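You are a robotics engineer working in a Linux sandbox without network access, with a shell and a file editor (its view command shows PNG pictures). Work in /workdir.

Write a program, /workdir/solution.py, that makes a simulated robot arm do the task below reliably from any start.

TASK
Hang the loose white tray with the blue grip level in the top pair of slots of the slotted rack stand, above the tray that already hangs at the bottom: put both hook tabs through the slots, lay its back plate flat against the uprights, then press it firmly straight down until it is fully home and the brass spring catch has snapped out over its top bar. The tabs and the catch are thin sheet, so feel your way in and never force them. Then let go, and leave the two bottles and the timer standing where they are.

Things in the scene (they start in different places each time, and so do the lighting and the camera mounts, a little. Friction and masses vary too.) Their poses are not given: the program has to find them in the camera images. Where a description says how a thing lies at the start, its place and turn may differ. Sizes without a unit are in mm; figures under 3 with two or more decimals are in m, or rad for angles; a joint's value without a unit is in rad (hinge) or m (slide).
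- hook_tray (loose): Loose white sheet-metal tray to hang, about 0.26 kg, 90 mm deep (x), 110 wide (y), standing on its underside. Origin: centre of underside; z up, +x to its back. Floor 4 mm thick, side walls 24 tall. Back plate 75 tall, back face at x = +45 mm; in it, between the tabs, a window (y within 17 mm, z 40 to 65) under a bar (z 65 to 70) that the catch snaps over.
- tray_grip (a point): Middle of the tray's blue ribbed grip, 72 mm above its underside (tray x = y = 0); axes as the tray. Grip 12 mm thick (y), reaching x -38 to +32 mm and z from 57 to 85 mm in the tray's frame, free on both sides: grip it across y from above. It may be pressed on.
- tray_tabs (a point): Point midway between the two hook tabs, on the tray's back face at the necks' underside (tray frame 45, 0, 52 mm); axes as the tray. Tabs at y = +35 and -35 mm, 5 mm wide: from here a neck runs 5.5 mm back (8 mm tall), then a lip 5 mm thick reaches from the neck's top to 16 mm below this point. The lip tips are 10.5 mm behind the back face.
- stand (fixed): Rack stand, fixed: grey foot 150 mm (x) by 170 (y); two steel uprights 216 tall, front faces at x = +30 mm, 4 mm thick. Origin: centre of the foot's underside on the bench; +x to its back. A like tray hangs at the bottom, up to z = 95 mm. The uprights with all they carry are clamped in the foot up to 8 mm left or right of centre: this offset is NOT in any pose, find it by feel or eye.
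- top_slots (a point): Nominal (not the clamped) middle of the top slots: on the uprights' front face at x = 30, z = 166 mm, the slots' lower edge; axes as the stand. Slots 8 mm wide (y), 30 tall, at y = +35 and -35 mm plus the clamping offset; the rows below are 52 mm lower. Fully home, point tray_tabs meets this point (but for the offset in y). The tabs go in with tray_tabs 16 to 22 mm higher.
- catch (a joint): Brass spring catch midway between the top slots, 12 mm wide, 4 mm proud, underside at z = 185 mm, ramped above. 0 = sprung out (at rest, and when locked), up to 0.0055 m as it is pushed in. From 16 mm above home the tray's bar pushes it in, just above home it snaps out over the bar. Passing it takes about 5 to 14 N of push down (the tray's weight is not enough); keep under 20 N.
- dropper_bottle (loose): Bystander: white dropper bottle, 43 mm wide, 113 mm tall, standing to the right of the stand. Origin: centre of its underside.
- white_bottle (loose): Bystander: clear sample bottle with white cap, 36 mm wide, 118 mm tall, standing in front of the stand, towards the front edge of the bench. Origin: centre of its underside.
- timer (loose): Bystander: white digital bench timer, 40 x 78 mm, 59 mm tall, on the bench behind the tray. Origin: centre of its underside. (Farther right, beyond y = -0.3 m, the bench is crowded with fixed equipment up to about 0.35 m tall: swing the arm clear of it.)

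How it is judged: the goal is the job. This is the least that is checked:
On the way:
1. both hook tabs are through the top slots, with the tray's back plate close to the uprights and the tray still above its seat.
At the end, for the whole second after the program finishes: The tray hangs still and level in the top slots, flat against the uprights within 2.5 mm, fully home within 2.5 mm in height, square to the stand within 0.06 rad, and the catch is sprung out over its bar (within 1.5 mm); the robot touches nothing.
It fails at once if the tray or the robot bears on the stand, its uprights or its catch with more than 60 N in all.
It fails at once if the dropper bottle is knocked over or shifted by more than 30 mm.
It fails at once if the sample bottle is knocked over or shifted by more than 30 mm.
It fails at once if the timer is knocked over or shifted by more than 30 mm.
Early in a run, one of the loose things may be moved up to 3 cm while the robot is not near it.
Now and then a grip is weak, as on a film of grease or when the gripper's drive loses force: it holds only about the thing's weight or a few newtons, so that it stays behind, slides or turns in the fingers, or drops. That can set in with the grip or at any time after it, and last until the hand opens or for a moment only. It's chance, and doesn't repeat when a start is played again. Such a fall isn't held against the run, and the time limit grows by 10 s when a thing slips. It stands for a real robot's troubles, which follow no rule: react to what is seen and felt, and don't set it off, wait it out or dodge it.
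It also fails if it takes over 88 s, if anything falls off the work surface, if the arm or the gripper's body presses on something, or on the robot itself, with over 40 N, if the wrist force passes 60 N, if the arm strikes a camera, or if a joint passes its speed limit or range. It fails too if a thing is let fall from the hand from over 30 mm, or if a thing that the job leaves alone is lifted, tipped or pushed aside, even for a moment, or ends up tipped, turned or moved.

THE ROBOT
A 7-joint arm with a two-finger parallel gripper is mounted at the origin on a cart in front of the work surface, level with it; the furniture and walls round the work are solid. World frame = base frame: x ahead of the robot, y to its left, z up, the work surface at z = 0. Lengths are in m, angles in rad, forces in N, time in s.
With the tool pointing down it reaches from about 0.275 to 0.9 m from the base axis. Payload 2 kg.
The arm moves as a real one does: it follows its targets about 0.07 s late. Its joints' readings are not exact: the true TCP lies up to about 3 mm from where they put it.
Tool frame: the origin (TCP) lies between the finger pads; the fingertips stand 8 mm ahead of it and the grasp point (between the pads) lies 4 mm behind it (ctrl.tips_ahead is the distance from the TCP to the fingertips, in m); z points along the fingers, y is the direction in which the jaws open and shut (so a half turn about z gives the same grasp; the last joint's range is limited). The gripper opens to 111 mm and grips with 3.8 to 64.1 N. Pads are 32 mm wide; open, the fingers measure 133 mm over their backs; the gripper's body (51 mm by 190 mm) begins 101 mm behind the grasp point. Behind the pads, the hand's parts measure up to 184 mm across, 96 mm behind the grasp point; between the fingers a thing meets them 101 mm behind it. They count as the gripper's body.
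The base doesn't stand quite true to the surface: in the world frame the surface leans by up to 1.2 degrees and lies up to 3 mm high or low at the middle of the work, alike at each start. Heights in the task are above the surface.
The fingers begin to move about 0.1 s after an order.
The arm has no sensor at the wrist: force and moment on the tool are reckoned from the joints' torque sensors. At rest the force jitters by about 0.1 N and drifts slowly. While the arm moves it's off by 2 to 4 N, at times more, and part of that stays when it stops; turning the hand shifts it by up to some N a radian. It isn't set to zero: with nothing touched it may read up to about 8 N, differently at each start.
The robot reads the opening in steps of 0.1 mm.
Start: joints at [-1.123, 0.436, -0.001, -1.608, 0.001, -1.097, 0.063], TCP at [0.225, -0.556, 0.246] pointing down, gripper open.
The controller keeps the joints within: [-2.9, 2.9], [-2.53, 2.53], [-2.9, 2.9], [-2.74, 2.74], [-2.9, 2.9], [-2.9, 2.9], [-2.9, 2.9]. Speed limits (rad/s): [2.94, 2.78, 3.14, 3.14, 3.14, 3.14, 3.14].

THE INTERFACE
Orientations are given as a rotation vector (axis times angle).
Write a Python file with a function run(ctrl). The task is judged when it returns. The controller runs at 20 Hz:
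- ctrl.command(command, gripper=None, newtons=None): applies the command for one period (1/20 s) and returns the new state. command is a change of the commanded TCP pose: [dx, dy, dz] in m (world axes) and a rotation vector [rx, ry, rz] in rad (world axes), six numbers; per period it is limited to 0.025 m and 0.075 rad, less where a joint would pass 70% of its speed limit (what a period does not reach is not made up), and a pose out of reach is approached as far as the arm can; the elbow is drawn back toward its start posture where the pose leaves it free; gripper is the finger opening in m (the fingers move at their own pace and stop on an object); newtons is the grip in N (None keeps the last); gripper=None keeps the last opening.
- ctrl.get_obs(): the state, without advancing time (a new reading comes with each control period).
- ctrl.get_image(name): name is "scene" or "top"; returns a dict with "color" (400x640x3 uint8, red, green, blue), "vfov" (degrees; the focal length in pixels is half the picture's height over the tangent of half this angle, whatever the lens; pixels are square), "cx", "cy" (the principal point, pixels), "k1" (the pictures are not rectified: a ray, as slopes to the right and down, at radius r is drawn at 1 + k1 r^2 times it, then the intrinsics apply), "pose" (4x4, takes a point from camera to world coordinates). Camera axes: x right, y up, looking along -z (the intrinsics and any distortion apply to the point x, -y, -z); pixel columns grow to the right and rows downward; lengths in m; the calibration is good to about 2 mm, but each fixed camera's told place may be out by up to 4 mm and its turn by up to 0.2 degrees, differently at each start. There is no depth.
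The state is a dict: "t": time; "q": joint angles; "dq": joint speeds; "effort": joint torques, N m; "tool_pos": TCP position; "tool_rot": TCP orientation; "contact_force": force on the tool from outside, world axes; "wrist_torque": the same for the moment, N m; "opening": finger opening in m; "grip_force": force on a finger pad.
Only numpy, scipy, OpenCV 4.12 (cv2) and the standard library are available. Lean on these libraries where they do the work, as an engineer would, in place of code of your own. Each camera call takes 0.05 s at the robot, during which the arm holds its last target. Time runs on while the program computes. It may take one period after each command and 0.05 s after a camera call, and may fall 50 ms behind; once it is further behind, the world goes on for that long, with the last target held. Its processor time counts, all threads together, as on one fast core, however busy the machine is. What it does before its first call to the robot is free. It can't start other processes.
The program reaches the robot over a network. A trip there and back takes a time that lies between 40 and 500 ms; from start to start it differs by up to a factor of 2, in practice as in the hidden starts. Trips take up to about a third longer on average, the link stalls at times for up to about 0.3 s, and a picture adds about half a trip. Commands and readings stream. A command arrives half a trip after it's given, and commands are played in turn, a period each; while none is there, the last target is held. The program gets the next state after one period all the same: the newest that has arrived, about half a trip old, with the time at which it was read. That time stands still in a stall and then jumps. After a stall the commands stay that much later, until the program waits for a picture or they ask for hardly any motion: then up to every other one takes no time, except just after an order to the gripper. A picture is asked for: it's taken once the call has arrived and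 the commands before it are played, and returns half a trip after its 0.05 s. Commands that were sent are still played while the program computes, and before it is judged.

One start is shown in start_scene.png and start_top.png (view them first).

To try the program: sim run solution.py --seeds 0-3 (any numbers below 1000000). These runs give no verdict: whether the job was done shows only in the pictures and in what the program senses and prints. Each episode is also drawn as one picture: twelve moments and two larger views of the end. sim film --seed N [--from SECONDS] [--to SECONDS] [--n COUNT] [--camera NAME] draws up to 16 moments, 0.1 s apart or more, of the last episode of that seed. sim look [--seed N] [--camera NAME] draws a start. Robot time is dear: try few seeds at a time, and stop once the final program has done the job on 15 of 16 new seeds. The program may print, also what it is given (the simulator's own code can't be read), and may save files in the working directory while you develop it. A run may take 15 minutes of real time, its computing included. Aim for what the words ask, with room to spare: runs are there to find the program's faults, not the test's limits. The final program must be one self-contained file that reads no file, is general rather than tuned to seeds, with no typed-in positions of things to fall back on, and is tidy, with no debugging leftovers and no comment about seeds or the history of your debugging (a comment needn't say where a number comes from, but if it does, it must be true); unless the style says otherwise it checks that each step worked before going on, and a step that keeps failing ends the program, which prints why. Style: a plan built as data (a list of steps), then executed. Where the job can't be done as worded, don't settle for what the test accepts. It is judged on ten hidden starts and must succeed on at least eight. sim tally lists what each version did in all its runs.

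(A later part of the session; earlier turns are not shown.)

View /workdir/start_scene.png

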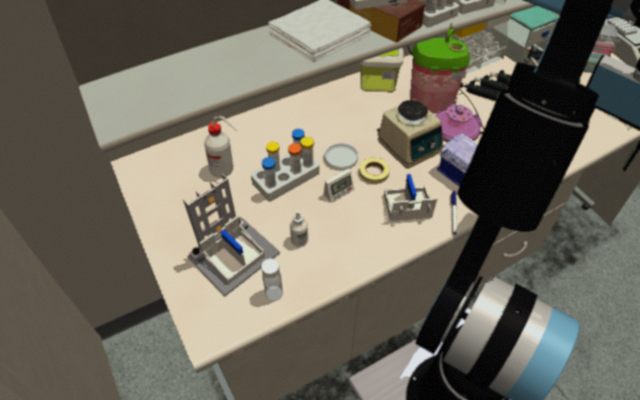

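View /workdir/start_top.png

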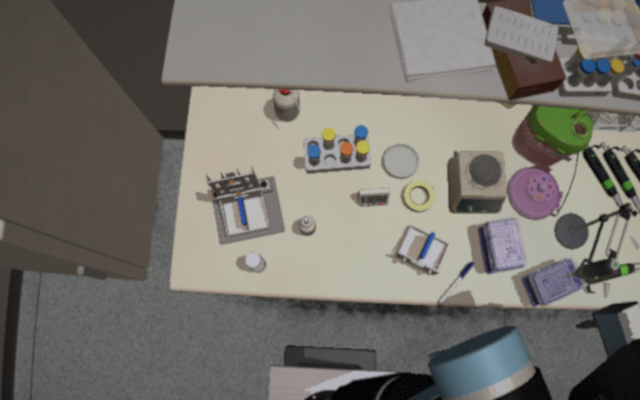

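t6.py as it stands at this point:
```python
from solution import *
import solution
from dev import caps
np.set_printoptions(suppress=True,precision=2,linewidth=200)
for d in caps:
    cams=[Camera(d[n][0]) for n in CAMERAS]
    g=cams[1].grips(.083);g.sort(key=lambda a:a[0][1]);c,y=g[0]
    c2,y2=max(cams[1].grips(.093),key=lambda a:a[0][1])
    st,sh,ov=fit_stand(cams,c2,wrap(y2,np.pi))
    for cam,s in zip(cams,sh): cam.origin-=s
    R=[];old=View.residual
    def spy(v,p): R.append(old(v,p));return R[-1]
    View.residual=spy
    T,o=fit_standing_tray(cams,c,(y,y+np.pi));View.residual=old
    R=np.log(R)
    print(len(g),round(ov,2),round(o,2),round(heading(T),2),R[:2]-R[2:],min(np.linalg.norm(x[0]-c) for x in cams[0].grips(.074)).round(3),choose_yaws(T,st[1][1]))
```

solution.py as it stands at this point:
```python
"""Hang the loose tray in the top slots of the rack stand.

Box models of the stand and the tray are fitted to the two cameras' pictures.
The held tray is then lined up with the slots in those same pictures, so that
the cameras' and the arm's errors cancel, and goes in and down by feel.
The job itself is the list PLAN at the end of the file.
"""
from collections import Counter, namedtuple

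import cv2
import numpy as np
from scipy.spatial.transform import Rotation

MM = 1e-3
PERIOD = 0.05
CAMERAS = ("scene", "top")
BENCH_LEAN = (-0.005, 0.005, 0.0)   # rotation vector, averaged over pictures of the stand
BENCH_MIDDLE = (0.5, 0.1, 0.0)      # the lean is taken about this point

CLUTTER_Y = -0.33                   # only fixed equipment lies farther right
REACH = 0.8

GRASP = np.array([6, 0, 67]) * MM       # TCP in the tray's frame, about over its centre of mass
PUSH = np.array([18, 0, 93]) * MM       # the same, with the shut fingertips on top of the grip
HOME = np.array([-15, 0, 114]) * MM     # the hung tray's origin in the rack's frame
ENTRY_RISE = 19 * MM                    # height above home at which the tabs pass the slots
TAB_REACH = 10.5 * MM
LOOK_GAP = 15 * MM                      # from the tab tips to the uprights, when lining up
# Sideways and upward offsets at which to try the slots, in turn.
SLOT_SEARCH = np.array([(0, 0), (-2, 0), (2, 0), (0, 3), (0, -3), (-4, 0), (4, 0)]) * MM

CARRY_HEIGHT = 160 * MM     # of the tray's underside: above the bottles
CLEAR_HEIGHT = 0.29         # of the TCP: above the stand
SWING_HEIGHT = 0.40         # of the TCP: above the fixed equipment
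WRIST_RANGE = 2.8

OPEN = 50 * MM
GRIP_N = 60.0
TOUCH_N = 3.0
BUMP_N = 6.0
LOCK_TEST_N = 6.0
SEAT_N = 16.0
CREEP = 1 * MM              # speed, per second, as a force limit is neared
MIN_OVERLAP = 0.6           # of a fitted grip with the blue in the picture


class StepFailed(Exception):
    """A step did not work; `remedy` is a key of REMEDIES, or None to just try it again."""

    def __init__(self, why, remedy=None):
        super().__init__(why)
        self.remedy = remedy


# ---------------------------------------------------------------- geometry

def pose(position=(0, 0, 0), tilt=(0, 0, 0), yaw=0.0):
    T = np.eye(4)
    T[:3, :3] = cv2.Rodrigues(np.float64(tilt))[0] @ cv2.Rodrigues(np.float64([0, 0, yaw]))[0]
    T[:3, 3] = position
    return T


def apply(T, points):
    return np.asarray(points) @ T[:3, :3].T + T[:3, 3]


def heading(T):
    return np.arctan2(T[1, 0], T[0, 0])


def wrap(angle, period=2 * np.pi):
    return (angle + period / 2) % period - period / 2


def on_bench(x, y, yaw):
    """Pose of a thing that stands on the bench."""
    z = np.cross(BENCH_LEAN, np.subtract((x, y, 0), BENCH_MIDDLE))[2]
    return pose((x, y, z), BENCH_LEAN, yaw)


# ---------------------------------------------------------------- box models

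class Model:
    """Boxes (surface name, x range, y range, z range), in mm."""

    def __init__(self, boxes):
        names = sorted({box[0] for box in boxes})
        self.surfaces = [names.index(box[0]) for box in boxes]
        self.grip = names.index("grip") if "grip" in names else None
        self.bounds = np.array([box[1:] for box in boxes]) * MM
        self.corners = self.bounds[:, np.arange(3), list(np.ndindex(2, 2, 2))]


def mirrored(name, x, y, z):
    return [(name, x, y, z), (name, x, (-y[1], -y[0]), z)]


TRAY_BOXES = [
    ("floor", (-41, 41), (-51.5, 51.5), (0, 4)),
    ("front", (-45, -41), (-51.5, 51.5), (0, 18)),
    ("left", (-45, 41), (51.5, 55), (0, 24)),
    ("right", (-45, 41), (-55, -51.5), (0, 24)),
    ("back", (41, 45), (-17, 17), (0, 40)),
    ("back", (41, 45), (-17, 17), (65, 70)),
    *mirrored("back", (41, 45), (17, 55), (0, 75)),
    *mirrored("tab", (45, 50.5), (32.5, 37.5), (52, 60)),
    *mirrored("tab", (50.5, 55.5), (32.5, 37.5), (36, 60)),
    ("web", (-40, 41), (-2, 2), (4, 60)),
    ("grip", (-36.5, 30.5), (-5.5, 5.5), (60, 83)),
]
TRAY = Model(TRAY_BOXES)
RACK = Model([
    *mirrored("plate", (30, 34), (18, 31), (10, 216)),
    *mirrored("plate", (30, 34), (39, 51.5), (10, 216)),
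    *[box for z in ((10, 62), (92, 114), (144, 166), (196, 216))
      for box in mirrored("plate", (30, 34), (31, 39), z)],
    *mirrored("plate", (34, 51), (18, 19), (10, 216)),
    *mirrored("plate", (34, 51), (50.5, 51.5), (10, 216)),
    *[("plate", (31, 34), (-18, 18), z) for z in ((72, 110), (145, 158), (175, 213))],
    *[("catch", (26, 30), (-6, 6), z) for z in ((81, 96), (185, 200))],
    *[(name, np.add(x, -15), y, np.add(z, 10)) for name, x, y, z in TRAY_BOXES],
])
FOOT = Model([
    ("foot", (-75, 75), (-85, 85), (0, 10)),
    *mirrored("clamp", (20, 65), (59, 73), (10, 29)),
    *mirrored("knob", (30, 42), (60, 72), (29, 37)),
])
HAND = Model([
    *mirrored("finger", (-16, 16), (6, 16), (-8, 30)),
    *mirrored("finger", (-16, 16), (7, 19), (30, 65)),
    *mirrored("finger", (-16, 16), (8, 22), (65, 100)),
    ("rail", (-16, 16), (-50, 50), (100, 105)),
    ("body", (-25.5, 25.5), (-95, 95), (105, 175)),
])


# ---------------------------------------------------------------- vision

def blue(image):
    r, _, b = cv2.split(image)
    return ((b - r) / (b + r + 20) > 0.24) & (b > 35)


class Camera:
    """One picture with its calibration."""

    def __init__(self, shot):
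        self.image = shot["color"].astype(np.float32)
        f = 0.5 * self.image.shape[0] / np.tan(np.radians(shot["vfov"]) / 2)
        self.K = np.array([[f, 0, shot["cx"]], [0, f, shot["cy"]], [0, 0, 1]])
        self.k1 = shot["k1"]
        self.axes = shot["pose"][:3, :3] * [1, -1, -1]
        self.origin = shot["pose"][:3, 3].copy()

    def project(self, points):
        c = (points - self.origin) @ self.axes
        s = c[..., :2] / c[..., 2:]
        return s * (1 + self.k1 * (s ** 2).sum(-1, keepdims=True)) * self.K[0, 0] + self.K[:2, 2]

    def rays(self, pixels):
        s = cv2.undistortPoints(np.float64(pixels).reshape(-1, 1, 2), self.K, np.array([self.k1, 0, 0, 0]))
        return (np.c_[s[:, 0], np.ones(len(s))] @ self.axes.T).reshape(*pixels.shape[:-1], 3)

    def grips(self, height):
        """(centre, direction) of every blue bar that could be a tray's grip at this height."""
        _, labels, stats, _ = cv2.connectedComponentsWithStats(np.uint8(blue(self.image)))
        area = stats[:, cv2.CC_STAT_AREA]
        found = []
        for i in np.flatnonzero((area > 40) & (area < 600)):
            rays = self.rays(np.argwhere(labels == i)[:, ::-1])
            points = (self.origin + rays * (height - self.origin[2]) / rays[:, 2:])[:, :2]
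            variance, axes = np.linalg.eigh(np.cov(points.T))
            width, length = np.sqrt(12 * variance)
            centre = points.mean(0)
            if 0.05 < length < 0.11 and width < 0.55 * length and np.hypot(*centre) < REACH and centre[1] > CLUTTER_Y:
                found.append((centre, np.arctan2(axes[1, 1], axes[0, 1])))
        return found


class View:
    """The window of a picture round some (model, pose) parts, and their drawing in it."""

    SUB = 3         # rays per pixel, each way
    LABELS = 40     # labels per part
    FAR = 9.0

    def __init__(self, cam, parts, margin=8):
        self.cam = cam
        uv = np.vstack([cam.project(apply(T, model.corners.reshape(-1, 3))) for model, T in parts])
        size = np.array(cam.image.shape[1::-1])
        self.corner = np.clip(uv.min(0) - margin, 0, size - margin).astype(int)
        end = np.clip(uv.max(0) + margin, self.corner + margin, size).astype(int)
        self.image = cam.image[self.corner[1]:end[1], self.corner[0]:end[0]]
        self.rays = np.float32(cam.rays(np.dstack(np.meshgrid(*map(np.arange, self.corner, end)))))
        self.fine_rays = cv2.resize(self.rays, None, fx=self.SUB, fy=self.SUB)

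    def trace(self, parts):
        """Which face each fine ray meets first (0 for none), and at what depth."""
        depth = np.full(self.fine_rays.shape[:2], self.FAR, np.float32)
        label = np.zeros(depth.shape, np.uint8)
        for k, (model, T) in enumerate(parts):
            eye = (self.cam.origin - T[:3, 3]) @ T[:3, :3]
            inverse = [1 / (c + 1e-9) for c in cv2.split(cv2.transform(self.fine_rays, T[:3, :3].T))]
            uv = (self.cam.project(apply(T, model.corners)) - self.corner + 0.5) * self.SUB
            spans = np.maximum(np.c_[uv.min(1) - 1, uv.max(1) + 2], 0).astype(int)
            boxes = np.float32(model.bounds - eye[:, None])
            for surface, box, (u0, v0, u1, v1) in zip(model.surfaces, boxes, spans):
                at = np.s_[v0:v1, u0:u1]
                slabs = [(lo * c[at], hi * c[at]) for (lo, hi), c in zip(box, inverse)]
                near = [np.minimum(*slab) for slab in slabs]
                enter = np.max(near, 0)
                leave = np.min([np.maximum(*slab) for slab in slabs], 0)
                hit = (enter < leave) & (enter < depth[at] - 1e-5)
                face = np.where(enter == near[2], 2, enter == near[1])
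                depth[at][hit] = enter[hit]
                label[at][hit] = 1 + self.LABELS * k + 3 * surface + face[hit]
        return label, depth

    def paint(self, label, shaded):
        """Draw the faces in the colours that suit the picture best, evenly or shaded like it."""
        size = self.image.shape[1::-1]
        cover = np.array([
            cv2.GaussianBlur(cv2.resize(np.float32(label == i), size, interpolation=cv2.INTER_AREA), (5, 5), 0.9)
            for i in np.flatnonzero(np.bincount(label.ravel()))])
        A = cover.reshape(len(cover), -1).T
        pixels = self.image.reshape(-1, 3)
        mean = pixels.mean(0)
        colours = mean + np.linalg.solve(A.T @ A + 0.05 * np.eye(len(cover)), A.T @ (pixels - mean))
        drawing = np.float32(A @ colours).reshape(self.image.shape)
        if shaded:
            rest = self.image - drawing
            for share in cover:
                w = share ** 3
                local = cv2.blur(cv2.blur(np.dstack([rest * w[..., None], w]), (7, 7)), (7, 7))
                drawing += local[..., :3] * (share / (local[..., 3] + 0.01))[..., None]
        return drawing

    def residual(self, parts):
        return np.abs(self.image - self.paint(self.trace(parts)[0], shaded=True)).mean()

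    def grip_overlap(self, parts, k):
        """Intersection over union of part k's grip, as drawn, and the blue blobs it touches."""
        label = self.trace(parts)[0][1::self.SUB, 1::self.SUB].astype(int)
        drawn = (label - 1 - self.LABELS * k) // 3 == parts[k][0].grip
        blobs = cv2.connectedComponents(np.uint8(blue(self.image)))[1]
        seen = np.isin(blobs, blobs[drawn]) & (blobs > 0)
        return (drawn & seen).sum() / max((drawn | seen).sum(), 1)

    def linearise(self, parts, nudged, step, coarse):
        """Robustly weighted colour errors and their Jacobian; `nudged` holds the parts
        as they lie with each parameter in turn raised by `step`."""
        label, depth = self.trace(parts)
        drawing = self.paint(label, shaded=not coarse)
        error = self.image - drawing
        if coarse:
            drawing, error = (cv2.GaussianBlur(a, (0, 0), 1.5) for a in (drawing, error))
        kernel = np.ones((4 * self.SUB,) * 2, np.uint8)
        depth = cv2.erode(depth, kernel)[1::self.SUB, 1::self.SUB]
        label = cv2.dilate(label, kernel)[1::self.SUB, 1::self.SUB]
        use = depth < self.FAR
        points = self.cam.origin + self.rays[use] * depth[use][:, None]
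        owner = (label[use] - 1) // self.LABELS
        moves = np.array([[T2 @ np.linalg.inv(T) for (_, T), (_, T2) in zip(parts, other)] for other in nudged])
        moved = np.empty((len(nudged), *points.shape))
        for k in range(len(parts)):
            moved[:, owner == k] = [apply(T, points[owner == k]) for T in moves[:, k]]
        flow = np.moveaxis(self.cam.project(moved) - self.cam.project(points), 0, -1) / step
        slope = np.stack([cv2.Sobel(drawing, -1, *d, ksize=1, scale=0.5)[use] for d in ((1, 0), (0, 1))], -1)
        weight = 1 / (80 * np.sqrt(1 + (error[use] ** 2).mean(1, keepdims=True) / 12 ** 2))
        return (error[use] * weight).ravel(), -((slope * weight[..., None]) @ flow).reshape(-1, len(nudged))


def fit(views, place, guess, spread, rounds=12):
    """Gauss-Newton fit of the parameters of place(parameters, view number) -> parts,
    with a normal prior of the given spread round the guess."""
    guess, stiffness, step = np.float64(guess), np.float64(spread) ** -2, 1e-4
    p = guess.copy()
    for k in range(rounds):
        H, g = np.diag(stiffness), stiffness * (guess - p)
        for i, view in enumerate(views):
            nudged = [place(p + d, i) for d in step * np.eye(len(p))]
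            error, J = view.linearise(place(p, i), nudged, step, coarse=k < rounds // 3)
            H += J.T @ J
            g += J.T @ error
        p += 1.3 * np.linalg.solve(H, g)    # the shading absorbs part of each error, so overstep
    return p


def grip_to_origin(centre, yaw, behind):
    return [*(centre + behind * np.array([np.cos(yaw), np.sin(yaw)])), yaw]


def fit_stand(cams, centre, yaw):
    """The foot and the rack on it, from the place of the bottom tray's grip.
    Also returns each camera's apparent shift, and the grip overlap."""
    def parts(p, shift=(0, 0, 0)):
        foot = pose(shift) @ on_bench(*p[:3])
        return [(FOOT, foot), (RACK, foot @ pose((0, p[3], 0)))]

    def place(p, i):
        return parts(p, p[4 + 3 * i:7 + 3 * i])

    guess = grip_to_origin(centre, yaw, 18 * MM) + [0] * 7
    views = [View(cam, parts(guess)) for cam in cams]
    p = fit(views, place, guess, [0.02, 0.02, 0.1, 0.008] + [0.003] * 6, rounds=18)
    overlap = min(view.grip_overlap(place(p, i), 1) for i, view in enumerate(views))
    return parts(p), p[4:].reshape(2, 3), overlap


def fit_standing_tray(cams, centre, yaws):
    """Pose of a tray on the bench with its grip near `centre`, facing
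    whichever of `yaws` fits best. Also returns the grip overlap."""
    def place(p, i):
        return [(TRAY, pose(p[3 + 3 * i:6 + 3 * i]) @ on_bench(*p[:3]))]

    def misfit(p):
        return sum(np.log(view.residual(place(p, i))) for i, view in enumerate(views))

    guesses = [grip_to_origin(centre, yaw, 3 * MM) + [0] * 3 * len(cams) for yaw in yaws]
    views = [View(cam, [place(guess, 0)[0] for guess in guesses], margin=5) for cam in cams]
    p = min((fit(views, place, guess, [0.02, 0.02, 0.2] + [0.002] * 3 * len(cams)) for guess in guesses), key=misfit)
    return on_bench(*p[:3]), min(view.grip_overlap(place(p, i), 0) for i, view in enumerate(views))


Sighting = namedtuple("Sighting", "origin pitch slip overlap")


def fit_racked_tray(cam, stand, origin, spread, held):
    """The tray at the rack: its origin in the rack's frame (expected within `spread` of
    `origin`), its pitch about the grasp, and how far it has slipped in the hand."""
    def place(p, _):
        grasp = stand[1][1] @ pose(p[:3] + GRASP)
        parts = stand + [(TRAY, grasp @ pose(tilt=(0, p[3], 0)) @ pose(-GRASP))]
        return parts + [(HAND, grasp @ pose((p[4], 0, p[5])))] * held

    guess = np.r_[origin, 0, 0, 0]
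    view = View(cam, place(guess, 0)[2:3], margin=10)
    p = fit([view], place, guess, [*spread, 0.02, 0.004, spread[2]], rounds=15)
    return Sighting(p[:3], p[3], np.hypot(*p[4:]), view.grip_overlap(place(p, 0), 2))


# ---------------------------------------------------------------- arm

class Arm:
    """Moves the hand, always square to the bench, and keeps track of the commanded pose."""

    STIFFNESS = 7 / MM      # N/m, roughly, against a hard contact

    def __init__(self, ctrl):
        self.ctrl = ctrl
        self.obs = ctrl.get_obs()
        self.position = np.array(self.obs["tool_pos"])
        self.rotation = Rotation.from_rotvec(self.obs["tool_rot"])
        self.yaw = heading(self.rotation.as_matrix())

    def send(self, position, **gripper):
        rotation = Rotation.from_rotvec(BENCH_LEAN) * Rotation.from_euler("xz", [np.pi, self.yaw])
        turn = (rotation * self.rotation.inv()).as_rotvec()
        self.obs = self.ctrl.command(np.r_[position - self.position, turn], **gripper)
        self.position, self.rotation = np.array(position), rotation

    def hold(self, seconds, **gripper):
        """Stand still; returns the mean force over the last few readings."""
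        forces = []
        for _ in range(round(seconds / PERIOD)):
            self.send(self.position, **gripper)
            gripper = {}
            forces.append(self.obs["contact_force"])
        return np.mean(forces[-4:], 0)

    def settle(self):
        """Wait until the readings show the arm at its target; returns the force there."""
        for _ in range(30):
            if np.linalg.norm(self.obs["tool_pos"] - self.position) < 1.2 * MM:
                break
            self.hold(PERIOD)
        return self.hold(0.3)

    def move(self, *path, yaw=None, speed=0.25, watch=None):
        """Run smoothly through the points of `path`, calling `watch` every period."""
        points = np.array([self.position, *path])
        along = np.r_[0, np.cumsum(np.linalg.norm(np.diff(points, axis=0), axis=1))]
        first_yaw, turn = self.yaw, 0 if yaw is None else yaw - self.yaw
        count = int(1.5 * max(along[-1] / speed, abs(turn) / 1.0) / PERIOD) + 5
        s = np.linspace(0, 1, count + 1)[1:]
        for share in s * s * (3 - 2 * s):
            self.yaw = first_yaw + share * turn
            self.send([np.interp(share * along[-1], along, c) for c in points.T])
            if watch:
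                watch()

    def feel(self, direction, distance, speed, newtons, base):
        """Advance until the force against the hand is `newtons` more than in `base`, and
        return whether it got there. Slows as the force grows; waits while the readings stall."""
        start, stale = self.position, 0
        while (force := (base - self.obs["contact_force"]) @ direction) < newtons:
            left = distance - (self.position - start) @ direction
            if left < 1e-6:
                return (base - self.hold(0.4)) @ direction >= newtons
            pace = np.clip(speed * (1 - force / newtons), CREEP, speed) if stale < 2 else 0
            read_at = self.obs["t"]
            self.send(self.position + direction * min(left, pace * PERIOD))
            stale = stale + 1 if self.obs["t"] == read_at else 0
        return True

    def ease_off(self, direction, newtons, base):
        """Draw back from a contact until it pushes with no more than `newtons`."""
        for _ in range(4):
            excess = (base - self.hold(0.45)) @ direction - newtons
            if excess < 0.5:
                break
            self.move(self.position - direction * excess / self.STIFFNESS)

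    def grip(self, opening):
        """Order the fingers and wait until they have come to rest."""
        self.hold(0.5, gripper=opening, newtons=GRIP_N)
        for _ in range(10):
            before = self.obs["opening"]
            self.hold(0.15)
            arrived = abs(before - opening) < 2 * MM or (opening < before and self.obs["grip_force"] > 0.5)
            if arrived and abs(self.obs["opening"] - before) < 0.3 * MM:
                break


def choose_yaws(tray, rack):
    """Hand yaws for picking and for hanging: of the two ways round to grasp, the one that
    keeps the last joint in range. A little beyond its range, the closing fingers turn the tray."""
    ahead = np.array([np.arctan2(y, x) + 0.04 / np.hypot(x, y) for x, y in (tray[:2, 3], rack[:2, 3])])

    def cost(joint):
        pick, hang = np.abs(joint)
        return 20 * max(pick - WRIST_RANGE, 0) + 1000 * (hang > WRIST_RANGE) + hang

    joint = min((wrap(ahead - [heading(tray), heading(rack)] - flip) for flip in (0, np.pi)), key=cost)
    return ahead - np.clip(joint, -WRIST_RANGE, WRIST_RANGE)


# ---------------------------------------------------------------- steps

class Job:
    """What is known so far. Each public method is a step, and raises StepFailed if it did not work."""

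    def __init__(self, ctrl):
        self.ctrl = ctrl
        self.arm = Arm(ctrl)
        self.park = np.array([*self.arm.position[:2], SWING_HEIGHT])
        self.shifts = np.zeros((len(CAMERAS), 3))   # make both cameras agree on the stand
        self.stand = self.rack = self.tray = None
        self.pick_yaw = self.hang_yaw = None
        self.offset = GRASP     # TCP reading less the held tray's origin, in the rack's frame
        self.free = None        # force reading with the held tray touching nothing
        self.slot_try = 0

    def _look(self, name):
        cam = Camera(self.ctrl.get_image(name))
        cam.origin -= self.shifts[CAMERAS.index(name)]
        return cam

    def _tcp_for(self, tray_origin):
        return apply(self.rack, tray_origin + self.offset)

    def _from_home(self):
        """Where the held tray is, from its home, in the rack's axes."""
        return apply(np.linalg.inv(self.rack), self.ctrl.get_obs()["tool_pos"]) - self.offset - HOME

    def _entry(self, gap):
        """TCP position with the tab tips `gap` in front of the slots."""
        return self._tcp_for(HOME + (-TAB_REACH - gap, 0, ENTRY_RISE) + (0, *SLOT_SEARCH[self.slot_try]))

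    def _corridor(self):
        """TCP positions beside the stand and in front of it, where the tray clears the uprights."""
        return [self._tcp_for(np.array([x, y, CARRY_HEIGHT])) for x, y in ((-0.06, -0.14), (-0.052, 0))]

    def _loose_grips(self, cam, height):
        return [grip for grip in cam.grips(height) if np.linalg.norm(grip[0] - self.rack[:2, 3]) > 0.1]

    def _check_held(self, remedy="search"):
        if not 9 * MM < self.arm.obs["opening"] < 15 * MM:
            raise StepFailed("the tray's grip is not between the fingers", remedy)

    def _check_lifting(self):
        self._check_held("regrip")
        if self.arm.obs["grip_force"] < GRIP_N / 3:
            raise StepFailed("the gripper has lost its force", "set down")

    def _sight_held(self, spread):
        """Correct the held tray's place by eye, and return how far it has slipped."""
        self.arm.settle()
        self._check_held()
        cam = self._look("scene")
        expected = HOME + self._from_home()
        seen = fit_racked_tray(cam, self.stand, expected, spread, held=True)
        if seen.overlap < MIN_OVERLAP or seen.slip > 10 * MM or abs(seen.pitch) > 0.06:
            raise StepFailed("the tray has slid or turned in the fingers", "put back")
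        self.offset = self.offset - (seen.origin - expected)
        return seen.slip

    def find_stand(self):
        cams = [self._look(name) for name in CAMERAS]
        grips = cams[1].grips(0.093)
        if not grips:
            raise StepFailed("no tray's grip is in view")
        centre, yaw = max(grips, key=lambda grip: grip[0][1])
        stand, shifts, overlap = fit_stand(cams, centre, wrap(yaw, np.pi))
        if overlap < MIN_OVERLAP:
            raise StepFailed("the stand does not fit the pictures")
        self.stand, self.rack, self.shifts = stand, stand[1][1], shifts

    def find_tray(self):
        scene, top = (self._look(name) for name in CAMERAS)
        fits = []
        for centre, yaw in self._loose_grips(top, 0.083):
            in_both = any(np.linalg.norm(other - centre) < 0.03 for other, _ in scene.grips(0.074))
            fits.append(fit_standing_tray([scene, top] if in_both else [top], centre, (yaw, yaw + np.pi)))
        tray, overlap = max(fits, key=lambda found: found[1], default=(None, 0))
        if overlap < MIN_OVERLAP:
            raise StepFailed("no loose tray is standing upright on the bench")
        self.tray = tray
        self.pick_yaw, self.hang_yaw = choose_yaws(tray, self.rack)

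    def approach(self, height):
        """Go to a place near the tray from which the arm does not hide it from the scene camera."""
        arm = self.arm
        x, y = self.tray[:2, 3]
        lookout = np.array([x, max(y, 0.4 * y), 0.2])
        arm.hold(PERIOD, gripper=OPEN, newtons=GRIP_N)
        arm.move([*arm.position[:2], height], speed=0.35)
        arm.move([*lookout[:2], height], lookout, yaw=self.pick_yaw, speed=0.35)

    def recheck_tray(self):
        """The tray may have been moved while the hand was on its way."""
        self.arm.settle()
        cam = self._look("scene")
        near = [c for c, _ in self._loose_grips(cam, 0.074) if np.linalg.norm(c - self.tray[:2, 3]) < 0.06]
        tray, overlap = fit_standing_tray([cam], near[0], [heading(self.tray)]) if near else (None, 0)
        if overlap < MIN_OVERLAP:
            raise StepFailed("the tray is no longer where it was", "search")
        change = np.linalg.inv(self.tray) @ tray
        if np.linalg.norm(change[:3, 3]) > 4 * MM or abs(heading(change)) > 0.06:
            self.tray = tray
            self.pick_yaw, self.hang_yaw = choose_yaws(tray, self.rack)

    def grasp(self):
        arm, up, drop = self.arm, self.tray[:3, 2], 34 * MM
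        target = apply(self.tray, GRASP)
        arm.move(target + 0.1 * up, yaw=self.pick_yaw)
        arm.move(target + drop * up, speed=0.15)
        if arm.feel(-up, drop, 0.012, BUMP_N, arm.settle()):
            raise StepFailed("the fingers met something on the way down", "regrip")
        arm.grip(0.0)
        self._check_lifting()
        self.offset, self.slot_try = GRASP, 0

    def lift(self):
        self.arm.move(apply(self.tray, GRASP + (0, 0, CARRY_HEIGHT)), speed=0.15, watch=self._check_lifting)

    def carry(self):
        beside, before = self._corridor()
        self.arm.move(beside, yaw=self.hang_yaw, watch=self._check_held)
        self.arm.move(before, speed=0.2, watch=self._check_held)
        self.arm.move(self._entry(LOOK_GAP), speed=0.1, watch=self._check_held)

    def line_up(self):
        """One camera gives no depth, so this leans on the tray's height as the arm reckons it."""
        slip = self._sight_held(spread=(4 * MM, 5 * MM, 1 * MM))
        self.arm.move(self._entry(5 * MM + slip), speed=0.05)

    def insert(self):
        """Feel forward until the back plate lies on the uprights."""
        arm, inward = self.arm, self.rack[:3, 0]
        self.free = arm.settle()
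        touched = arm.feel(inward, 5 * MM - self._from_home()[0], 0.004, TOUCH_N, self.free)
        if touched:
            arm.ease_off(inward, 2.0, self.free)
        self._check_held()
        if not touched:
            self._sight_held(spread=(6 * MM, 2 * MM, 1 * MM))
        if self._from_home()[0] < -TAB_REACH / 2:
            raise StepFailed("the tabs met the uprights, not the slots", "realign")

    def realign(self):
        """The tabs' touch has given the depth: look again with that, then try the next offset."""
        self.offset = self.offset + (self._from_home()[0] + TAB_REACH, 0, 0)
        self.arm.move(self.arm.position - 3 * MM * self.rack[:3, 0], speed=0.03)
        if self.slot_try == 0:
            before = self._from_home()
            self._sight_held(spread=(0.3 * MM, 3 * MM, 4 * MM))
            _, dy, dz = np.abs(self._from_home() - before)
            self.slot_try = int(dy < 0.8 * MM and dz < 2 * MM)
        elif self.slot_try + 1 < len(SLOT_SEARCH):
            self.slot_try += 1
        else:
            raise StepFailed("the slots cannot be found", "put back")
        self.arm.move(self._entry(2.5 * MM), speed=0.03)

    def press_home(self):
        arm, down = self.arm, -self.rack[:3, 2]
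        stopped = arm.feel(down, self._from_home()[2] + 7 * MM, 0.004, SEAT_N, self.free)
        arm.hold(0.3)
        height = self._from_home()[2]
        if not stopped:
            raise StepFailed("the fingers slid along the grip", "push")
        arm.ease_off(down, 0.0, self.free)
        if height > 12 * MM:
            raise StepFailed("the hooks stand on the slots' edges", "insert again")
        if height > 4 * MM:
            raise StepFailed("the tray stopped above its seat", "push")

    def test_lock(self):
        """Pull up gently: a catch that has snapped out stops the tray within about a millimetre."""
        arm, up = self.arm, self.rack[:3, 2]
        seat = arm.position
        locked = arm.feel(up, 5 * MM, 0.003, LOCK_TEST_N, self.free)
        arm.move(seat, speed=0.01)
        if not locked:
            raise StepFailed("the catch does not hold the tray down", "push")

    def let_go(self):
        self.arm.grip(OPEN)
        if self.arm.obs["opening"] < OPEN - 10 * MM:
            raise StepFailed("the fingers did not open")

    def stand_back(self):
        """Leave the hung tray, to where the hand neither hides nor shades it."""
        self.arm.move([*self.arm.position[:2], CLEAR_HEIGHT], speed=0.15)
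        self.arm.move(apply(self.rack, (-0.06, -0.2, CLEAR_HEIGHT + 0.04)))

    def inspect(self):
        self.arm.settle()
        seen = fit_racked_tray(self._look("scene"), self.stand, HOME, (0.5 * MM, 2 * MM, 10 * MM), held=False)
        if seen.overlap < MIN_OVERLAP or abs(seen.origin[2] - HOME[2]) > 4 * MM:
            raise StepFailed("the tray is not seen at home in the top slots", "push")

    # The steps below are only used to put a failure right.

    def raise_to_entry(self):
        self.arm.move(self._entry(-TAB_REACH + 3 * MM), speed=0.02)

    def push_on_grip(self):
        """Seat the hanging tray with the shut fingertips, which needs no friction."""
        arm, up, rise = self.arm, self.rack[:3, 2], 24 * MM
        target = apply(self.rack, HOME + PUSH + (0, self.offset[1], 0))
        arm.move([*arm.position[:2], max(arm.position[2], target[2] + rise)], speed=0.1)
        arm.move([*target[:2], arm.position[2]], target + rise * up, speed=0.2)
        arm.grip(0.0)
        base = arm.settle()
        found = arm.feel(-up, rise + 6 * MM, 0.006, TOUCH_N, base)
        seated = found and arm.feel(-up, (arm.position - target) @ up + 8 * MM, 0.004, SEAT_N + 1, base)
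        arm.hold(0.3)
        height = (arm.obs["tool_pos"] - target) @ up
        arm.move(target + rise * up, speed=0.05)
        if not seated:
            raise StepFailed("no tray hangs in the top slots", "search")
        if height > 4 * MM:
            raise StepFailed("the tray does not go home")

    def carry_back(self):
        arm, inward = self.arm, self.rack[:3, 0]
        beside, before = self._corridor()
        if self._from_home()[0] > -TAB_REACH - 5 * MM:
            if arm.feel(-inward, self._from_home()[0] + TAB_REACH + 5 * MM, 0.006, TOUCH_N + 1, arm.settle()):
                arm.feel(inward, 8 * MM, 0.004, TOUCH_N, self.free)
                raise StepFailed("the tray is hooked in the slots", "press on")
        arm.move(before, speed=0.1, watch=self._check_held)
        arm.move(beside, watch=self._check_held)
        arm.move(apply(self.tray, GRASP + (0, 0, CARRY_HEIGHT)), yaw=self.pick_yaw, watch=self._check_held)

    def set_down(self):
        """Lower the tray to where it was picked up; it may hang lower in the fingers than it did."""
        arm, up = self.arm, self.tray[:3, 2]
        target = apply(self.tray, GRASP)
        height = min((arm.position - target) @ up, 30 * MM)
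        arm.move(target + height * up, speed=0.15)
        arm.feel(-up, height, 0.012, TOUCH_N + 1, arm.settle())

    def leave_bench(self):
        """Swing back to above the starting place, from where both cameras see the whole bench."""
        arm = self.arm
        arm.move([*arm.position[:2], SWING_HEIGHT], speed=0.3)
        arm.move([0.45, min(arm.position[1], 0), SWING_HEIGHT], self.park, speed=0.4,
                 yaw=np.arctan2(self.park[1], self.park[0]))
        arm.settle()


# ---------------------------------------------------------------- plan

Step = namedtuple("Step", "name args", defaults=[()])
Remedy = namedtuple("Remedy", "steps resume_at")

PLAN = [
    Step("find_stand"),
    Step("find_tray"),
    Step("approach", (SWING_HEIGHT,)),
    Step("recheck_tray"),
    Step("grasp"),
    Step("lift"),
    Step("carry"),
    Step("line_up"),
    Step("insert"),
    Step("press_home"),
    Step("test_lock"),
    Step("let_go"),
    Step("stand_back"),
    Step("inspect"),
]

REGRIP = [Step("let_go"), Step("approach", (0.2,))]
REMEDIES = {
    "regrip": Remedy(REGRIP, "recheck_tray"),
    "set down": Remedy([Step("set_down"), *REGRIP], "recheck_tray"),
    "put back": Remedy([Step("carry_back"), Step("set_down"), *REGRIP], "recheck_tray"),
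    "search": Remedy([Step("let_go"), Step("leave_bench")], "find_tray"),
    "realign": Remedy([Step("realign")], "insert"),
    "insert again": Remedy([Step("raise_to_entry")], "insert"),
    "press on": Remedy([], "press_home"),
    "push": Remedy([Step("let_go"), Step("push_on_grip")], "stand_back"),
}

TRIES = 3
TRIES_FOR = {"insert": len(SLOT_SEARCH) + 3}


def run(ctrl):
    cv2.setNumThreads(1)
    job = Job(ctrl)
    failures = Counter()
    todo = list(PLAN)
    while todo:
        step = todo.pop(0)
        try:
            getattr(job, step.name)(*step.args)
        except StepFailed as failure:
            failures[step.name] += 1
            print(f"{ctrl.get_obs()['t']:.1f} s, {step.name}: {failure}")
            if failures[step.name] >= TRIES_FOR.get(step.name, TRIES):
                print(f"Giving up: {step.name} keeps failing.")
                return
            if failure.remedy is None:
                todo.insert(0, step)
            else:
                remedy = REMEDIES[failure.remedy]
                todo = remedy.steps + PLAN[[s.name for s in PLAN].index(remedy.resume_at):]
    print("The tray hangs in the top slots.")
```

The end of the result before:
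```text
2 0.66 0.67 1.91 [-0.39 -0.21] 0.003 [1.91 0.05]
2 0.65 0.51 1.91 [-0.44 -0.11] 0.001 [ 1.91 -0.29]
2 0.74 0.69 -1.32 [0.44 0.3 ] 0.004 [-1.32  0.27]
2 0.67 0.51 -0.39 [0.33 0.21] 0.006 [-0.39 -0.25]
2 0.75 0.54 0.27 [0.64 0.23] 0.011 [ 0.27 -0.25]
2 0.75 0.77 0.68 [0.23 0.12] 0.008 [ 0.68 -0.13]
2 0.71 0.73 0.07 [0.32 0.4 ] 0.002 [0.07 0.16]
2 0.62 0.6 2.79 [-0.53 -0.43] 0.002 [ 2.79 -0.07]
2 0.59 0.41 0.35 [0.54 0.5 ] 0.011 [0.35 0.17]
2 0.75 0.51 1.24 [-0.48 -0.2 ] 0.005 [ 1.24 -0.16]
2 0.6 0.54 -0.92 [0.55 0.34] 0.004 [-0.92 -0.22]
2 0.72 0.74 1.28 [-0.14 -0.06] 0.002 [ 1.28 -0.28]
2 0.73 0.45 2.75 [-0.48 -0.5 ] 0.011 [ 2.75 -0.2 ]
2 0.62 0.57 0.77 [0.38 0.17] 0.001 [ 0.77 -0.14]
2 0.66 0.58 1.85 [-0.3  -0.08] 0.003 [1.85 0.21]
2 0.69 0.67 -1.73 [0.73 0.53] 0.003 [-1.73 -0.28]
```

```bash
cd /workdir; python3 - <<'E'
s=open('solution.py').read()
s=s.replace('''"""Intersection over union of part k's grip, as drawn, and the blue blobs it touches."""''','''"""How well part k's grip, as drawn, and the blue blobs it touches cover each other, to a pixel."""''')
s=s.replace('''        return (drawn & seen).sum() / max((drawn | seen).sum(), 1)
''','''        if not seen.any():
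            return 0.0
        return min(cv2.dilate(np.uint8(a), None)[b].mean() for a, b in ((drawn, seen), (seen, drawn)))
''')
s=s.replace('MIN_OVERLAP = 0.6 ','MIN_OVERLAP = 0.7 ')
open('solution.py','w').write(s)
E
OPENBLAS_NUM_THREADS=1 python3 t6.py | cut -c1-14 | paste -s; (cat solution.py wrap.py; echo SIDE=True) > x.py; sim run x.py --seeds 3-10 | grep -v drawn
```

```text
2 0.99 0.97 1.	2 0.98 0.8 1.9	2 0.98 0.94 -1	2 0.98 0.9 -0.	2 0.95 0.76 0.	2 1.0 1.0 0.68	2 0.97 0.96 0.	2 0.94 0.93 2.	2 0.86 0.65 0.	2 0.93 0.72 1.	2 0.94 0.88 -0	2 1.0 0.99 1.2	2 0.99 0.71 2.	2 0.98 0.95 0.	2 0.93 0.84 1.	2 0.98 0.99 -1
seed 3: ran (82.44 s, 3.46 s of it while the program computed)
  peaks (forces smoothed over 0.04 s; joint_speed as a share of its limit): {'wrist_N': 21.81, 'joint_speed': 0.38}
  printed:
    data/r_1799220619_16676.pkl
       fit_stand (array([0.44 , 0.259]), 0.05, 0.99)
       fit_standing_tray (array([ 0.473, -0.12 ]), 1.91, 0.97, 2)
       fit_standing_tray (array([ 0.495, -0.13 ]), 1.9, 0.97, 1)
       fit_racked_tray (array([ 3.342, -4.633,  0.305]), array([0.008, 0.363, 0.98 ]))
       side [ 2.189 -1.211] centre 0.4888317801157189
       insert 36.5 [-2.236 -0.963 19.723] F [-5.5 -5.5 -1.6] [0.4 6.  0.8]
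       press_home 45.0 [-2.181 -0.315  1.663] F [-7.9 -1.6 -5.8] [ 0.5  2.6 18.2]
       test_lock 45.3 [-2.265 -0.296  1.805] F [  0.7  -0.3 -10. ] [ 2.   0.1 -5.9]
       fit_racked_tray (array([-0.098, -0.875, -4.378]), array([-0.034,  0.   ,  0.993]))
    50.1 s, inspect: the tray is not seen at home in the top slots
       push_on_grip 61.6 [15.302 -0.011 47.311] F [-4.8 -1.7  1.6] [ 1.4  1.  22.3]
       fit_racked_tray (array([-0.101, -0.87 , -4.387]), array([-0.034,  0.   ,  0.993]))
    65.1 s, inspect: the tray is not seen at home in the top slots
       push_on_grip 77.5 [15.31  -0.069 48.146] F [-6.1 -2.8  1.3] [ 1.5  1.7 25.2]
       fit_racked_tray (array([-0.095, -0.895, -4.392]), array([-0.034,  0.   ,  0.993]))
    81.0 s, inspect: the tray is not seen at home in the top slots
    Giving up: inspect keeps failing.
       max q7 2.11 min grip 59.99679744243622
seed 4: ran (52.33 s, 2.33 s of it while the program computed)
  peaks (forces smoothed over 0.04 s; joint_speed as a share of its limit): {'wrist_N': 15.41, 'joint_speed': 0.27}
  printed:
    data/r_1799220619_48165.pkl
       fit_stand (array([0.583, 0.31 ]), -0.25, 0.95)
       fit_standing_tray (array([ 0.404, -0.137]), 0.27, 0.76, 2)
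       fit_standing_tray (array([ 0.422, -0.148]), 0.29, 0.91, 1)
       fit_racked_tray (array([ 3.354, -4.285, -0.077]), array([0.016, 2.219, 0.989]))
       side [ 2.305 -1.092] centre 0.6063158672267267
       insert 36.6 [-0.098 -0.879 20.104] F [-6.  -5.6 -1.7] [0.1 6.  1.6]
       press_home 45.6 [-0.152 -0.251  0.378] F [-3.6 -3.6 -1.5] [ 3.8  2.9 17.6]
       test_lock 46.1 [-0.147 -0.396  0.72 ] F [  4.9  -0.3 -10.7] [ 6.7  0.7 -5.3]
       fit_racked_tray (array([ 0.003, -0.633, -2.514]), array([0.005, 0.   , 0.959]))
    The tray hangs in the top slots.
       max q7 0.87 min grip 59.995036125183105
seed 5: ran (73.46 s, 2.27 s of it while the program computed)
  peaks (forces smoothed over 0.04 s; joint_speed as a share of its limit): {'wrist_N': 16.67, 'joint_speed': 0.34}
  printed:
    data/r_1799220619_1626.pkl
       fit_stand (array([0.509, 0.313]), -0.13, 1.0)
       fit_standing_tray (array([ 0.402, -0.2  ]), 0.68, 0.99, 2)
       fit_standing_tray (array([ 0.376, -0.191]), 0.67, 1.0, 1)
       fit_racked_tray (array([ 4.147, -3.384, -0.082]), array([-0.009,  1.089,  0.995]))
       side [ 2.138 -1.326] centre 0.4064460355299483
       insert 36.4 [-1.095 -1.103 19.98 ] F [-6.9 -6.2 -1.6] [0.6 6.  0.8]
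       press_home 48.2 [-1.038  0.254 -7.526] F [-1.9 -2.2 -1.3] [ 1.4  2.7 11.6]
    48.2 s, press_home: the fingers slid along the grip
       push_on_grip 68.2 [16.052  0.02  45.989] F [-5.8 -1.2  0.2] [ 1.5  1.5 19. ]
       fit_racked_tray (array([ 0.003,  0.474, -3.581]), array([-0.036,  0.   ,  0.99 ]))
    The tray hangs in the top slots.
       max q7 1.12 min grip 59.86508846282959
seed 6: ran (59.03 s, 2.38 s of it while the program computed)
  peaks (forces smoothed over 0.04 s; joint_speed as a share of its limit): {'wrist_N': 18.89, 'joint_speed': 0.33}
  printed:
    data/r_1799220619_10354.pkl
       fit_stand (array([0.521, 0.327]), -0.07, 0.93)
       fit_standing_tray (array([ 0.553, -0.008]), 2.8, 0.94, 2)
       fit_standing_tray (array([ 0.578, -0.011]), 2.79, 0.95, 1)
       fit_racked_tray (array([ 1.558, -3.228, -0.298]), array([0.001, 2.08 , 0.995]))
       side [ 2.136 -1.284] centre 0.42611431983703185
       insert 43.1 [-1.07  -1.052 20.096] F [-6.6 -5.4 -1.1] [0.5 6.7 1.5]
       press_home 52.0 [-1.078 -0.3    0.601] F [-7.3 -0.9 -3.1] [ 0.6  2.8 19.2]
       test_lock 52.5 [-1.14  -0.431  1.083] F [  0.6   1.8 -15. ] [ 5.3  2.5 -3.3]
       fit_racked_tray (array([ 0.02 , -0.818, -3.253]), array([-0.016,  0.   ,  0.99 ]))
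    The tray hangs in the top slots.
       max q7 2.72 min grip 59.98985052108765
seed 7: ran (59.18 s, 2.26 s of it while the program computed)
  peaks (forces smoothed over 0.04 s; joint_speed as a share of its limit): {'wrist_N': 15.93, 'joint_speed': 0.37}
  printed:
    data/r_1799220665_9891.pkl
       fit_stand (array([0.589, 0.278]), -0.16, 0.93)
       fit_standing_tray (array([ 0.462, -0.06 ]), 1.24, 0.75, 2)
       fit_standing_tray (array([ 0.448, -0.069]), 1.23, 0.89, 1)
       fit_racked_tray (array([ 3.292, -2.852, -0.083]), array([0.004, 7.247, 0.989]))
       side [ 1.989 -1.464] centre 0.26281360876280296
       insert 41.3 [-0.477 -1.207 20.066] F [-6.8 -6.3 -0.1] [0.3 5.7 2.5]
       press_home 50.9 [-0.245 -0.062 -0.447] F [-2.6 -2.1 -0.3] [ 5.1  1.4 17.9]
       test_lock 52.8 [-0.281 -0.154  0.643] F [ 5.  -0.6 -8.7] [9.1 0.  0.5]
       fit_racked_tray (array([-0.041,  0.096, -2.944]), array([-0.026,  0.   ,  0.964]))
    The tray hangs in the top slots.
       max q7 1.35 min grip 59.81273889541626
seed 8: stopped at 4.59 s: the program stopped with an error, or used up its computing time (4.59 s, 2.42 s of it while the program computed)
  peaks (forces smoothed over 0.04 s; joint_speed as a share of its limit): {'wrist_N': 0.02, 'joint_speed': 0.0}
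  printed:
    Traceback (most recent call last):
      File "/workdir/x.py", line 799, in run
        print('   max q7',max([abs(o['q'][6]) for _,_,o in p.log]+[0]).round(2),'min grip',min([o['grip_force'] for t,_,o in p.log if t in('lift','carry','line_up','insert','press_home')]+[99]))
                          ^^^^^^^^^^^^^^^^^^^^^^^^^^^^^^^^^^^^^^^^^^^^^^^^^^
    AttributeError: 'int' object has no attribute 'round'
    data/r_1799220668_3574.pkl
       fit_stand (array([0.493, 0.207]), 0.17, 0.86)
       fit_standing_tray (array([ 0.474, -0.125]), 0.35, 0.64, 2)
    2.5 s, find_tray: no loose tray is standing upright on the bench
       fit_standing_tray (array([ 0.474, -0.125]), 0.35, 0.65, 2)
    3.5 s, find_tray: no loose tray is standing upright on the bench
       fit_standing_tray (array([ 0.474, -0.125]), 0.35, 0.63, 2)
    4.5 s, find_tray: no loose tray is standing upright on the bench
    Giving up: find_tray keeps failing.
seed 9: ran (50.54 s, 2.42 s of it while the program computed)
  peaks (forces smoothed over 0.04 s; joint_speed as a share of its limit): {'wrist_N': 18.48, 'joint_speed': 0.2}
  printed:
    data/r_1799220682_14598.pkl
       fit_stand (array([0.58 , 0.268]), 0.16, 0.97)
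       fit_standing_tray (array([ 0.569, -0.013]), 0.07, 0.96, 2)
       fit_standing_tray (array([ 0.588, -0.007]), 0.07, 0.98, 1)
       fit_racked_tray (array([ 3.121, -2.071,  0.001]), array([0.016, 1.184, 0.965]))
       side [ 1.674 -1.805] centre -0.0653861859724659
       insert 34.7 [-0.688 -1.479 19.664] F [-6.8 -6.1 -0.6] [0.4 5.4 2.2]
       press_home 43.8 [-0.604 -0.24   1.288] F [-6.9 -1.4 -3.1] [ 1.4  0.4 17.9]
       test_lock 44.2 [-0.634 -0.279  1.554] F [  1.9  -1.5 -13.9] [ 5.6 -1.  -5.2]
       fit_racked_tray (array([-0.047, -0.985, -2.811]), array([-0.013,  0.   ,  0.988]))
    The tray hangs in the top slots.
       max q7 0.38 min grip 59.90970432758331
seed 10: ran (50.79 s, 2.13 s of it while the program computed)
  peaks (forces smoothed over 0.04 s; joint_speed as a share of its limit): {'wrist_N': 18.98, 'joint_speed': 0.21}
  printed:
    data/r_1799220687_15998.pkl
       fit_stand (array([0.532, 0.218]), -0.22, 0.94)
       fit_standing_tray (array([ 0.513, -0.01 ]), -0.92, 0.87, 2)
       fit_standing_tray (array([ 0.521, -0.032]), -0.93, 0.83, 1)
       fit_racked_tray (array([ 1.672, -1.42 ,  0.022]), array([0.004, 4.024, 0.943]))
       side [ 2.138 -1.247] centre 0.4454873098631225
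       insert 35.3 [-0.308 -1.021 19.952] F [-6.1 -4.2 -2. ] [0.7 5.6 0.7]
       press_home 44.2 [-0.302 -0.113  1.558] F [-8.5 -1.4 -5.7] [ 0.6  1.4 17.6]
       test_lock 44.5 [-0.401 -0.173  1.756] F [  0.9   0.5 -12.6] [ 2.5  1.4 -6.7]
       fit_racked_tray (array([ 0.031, -0.719, -3.354]), array([-0.029,  0.   ,  0.889]))
    The tray hangs in the top slots.
       max q7 1.1 min grip 59.82906639575958
8 run
```

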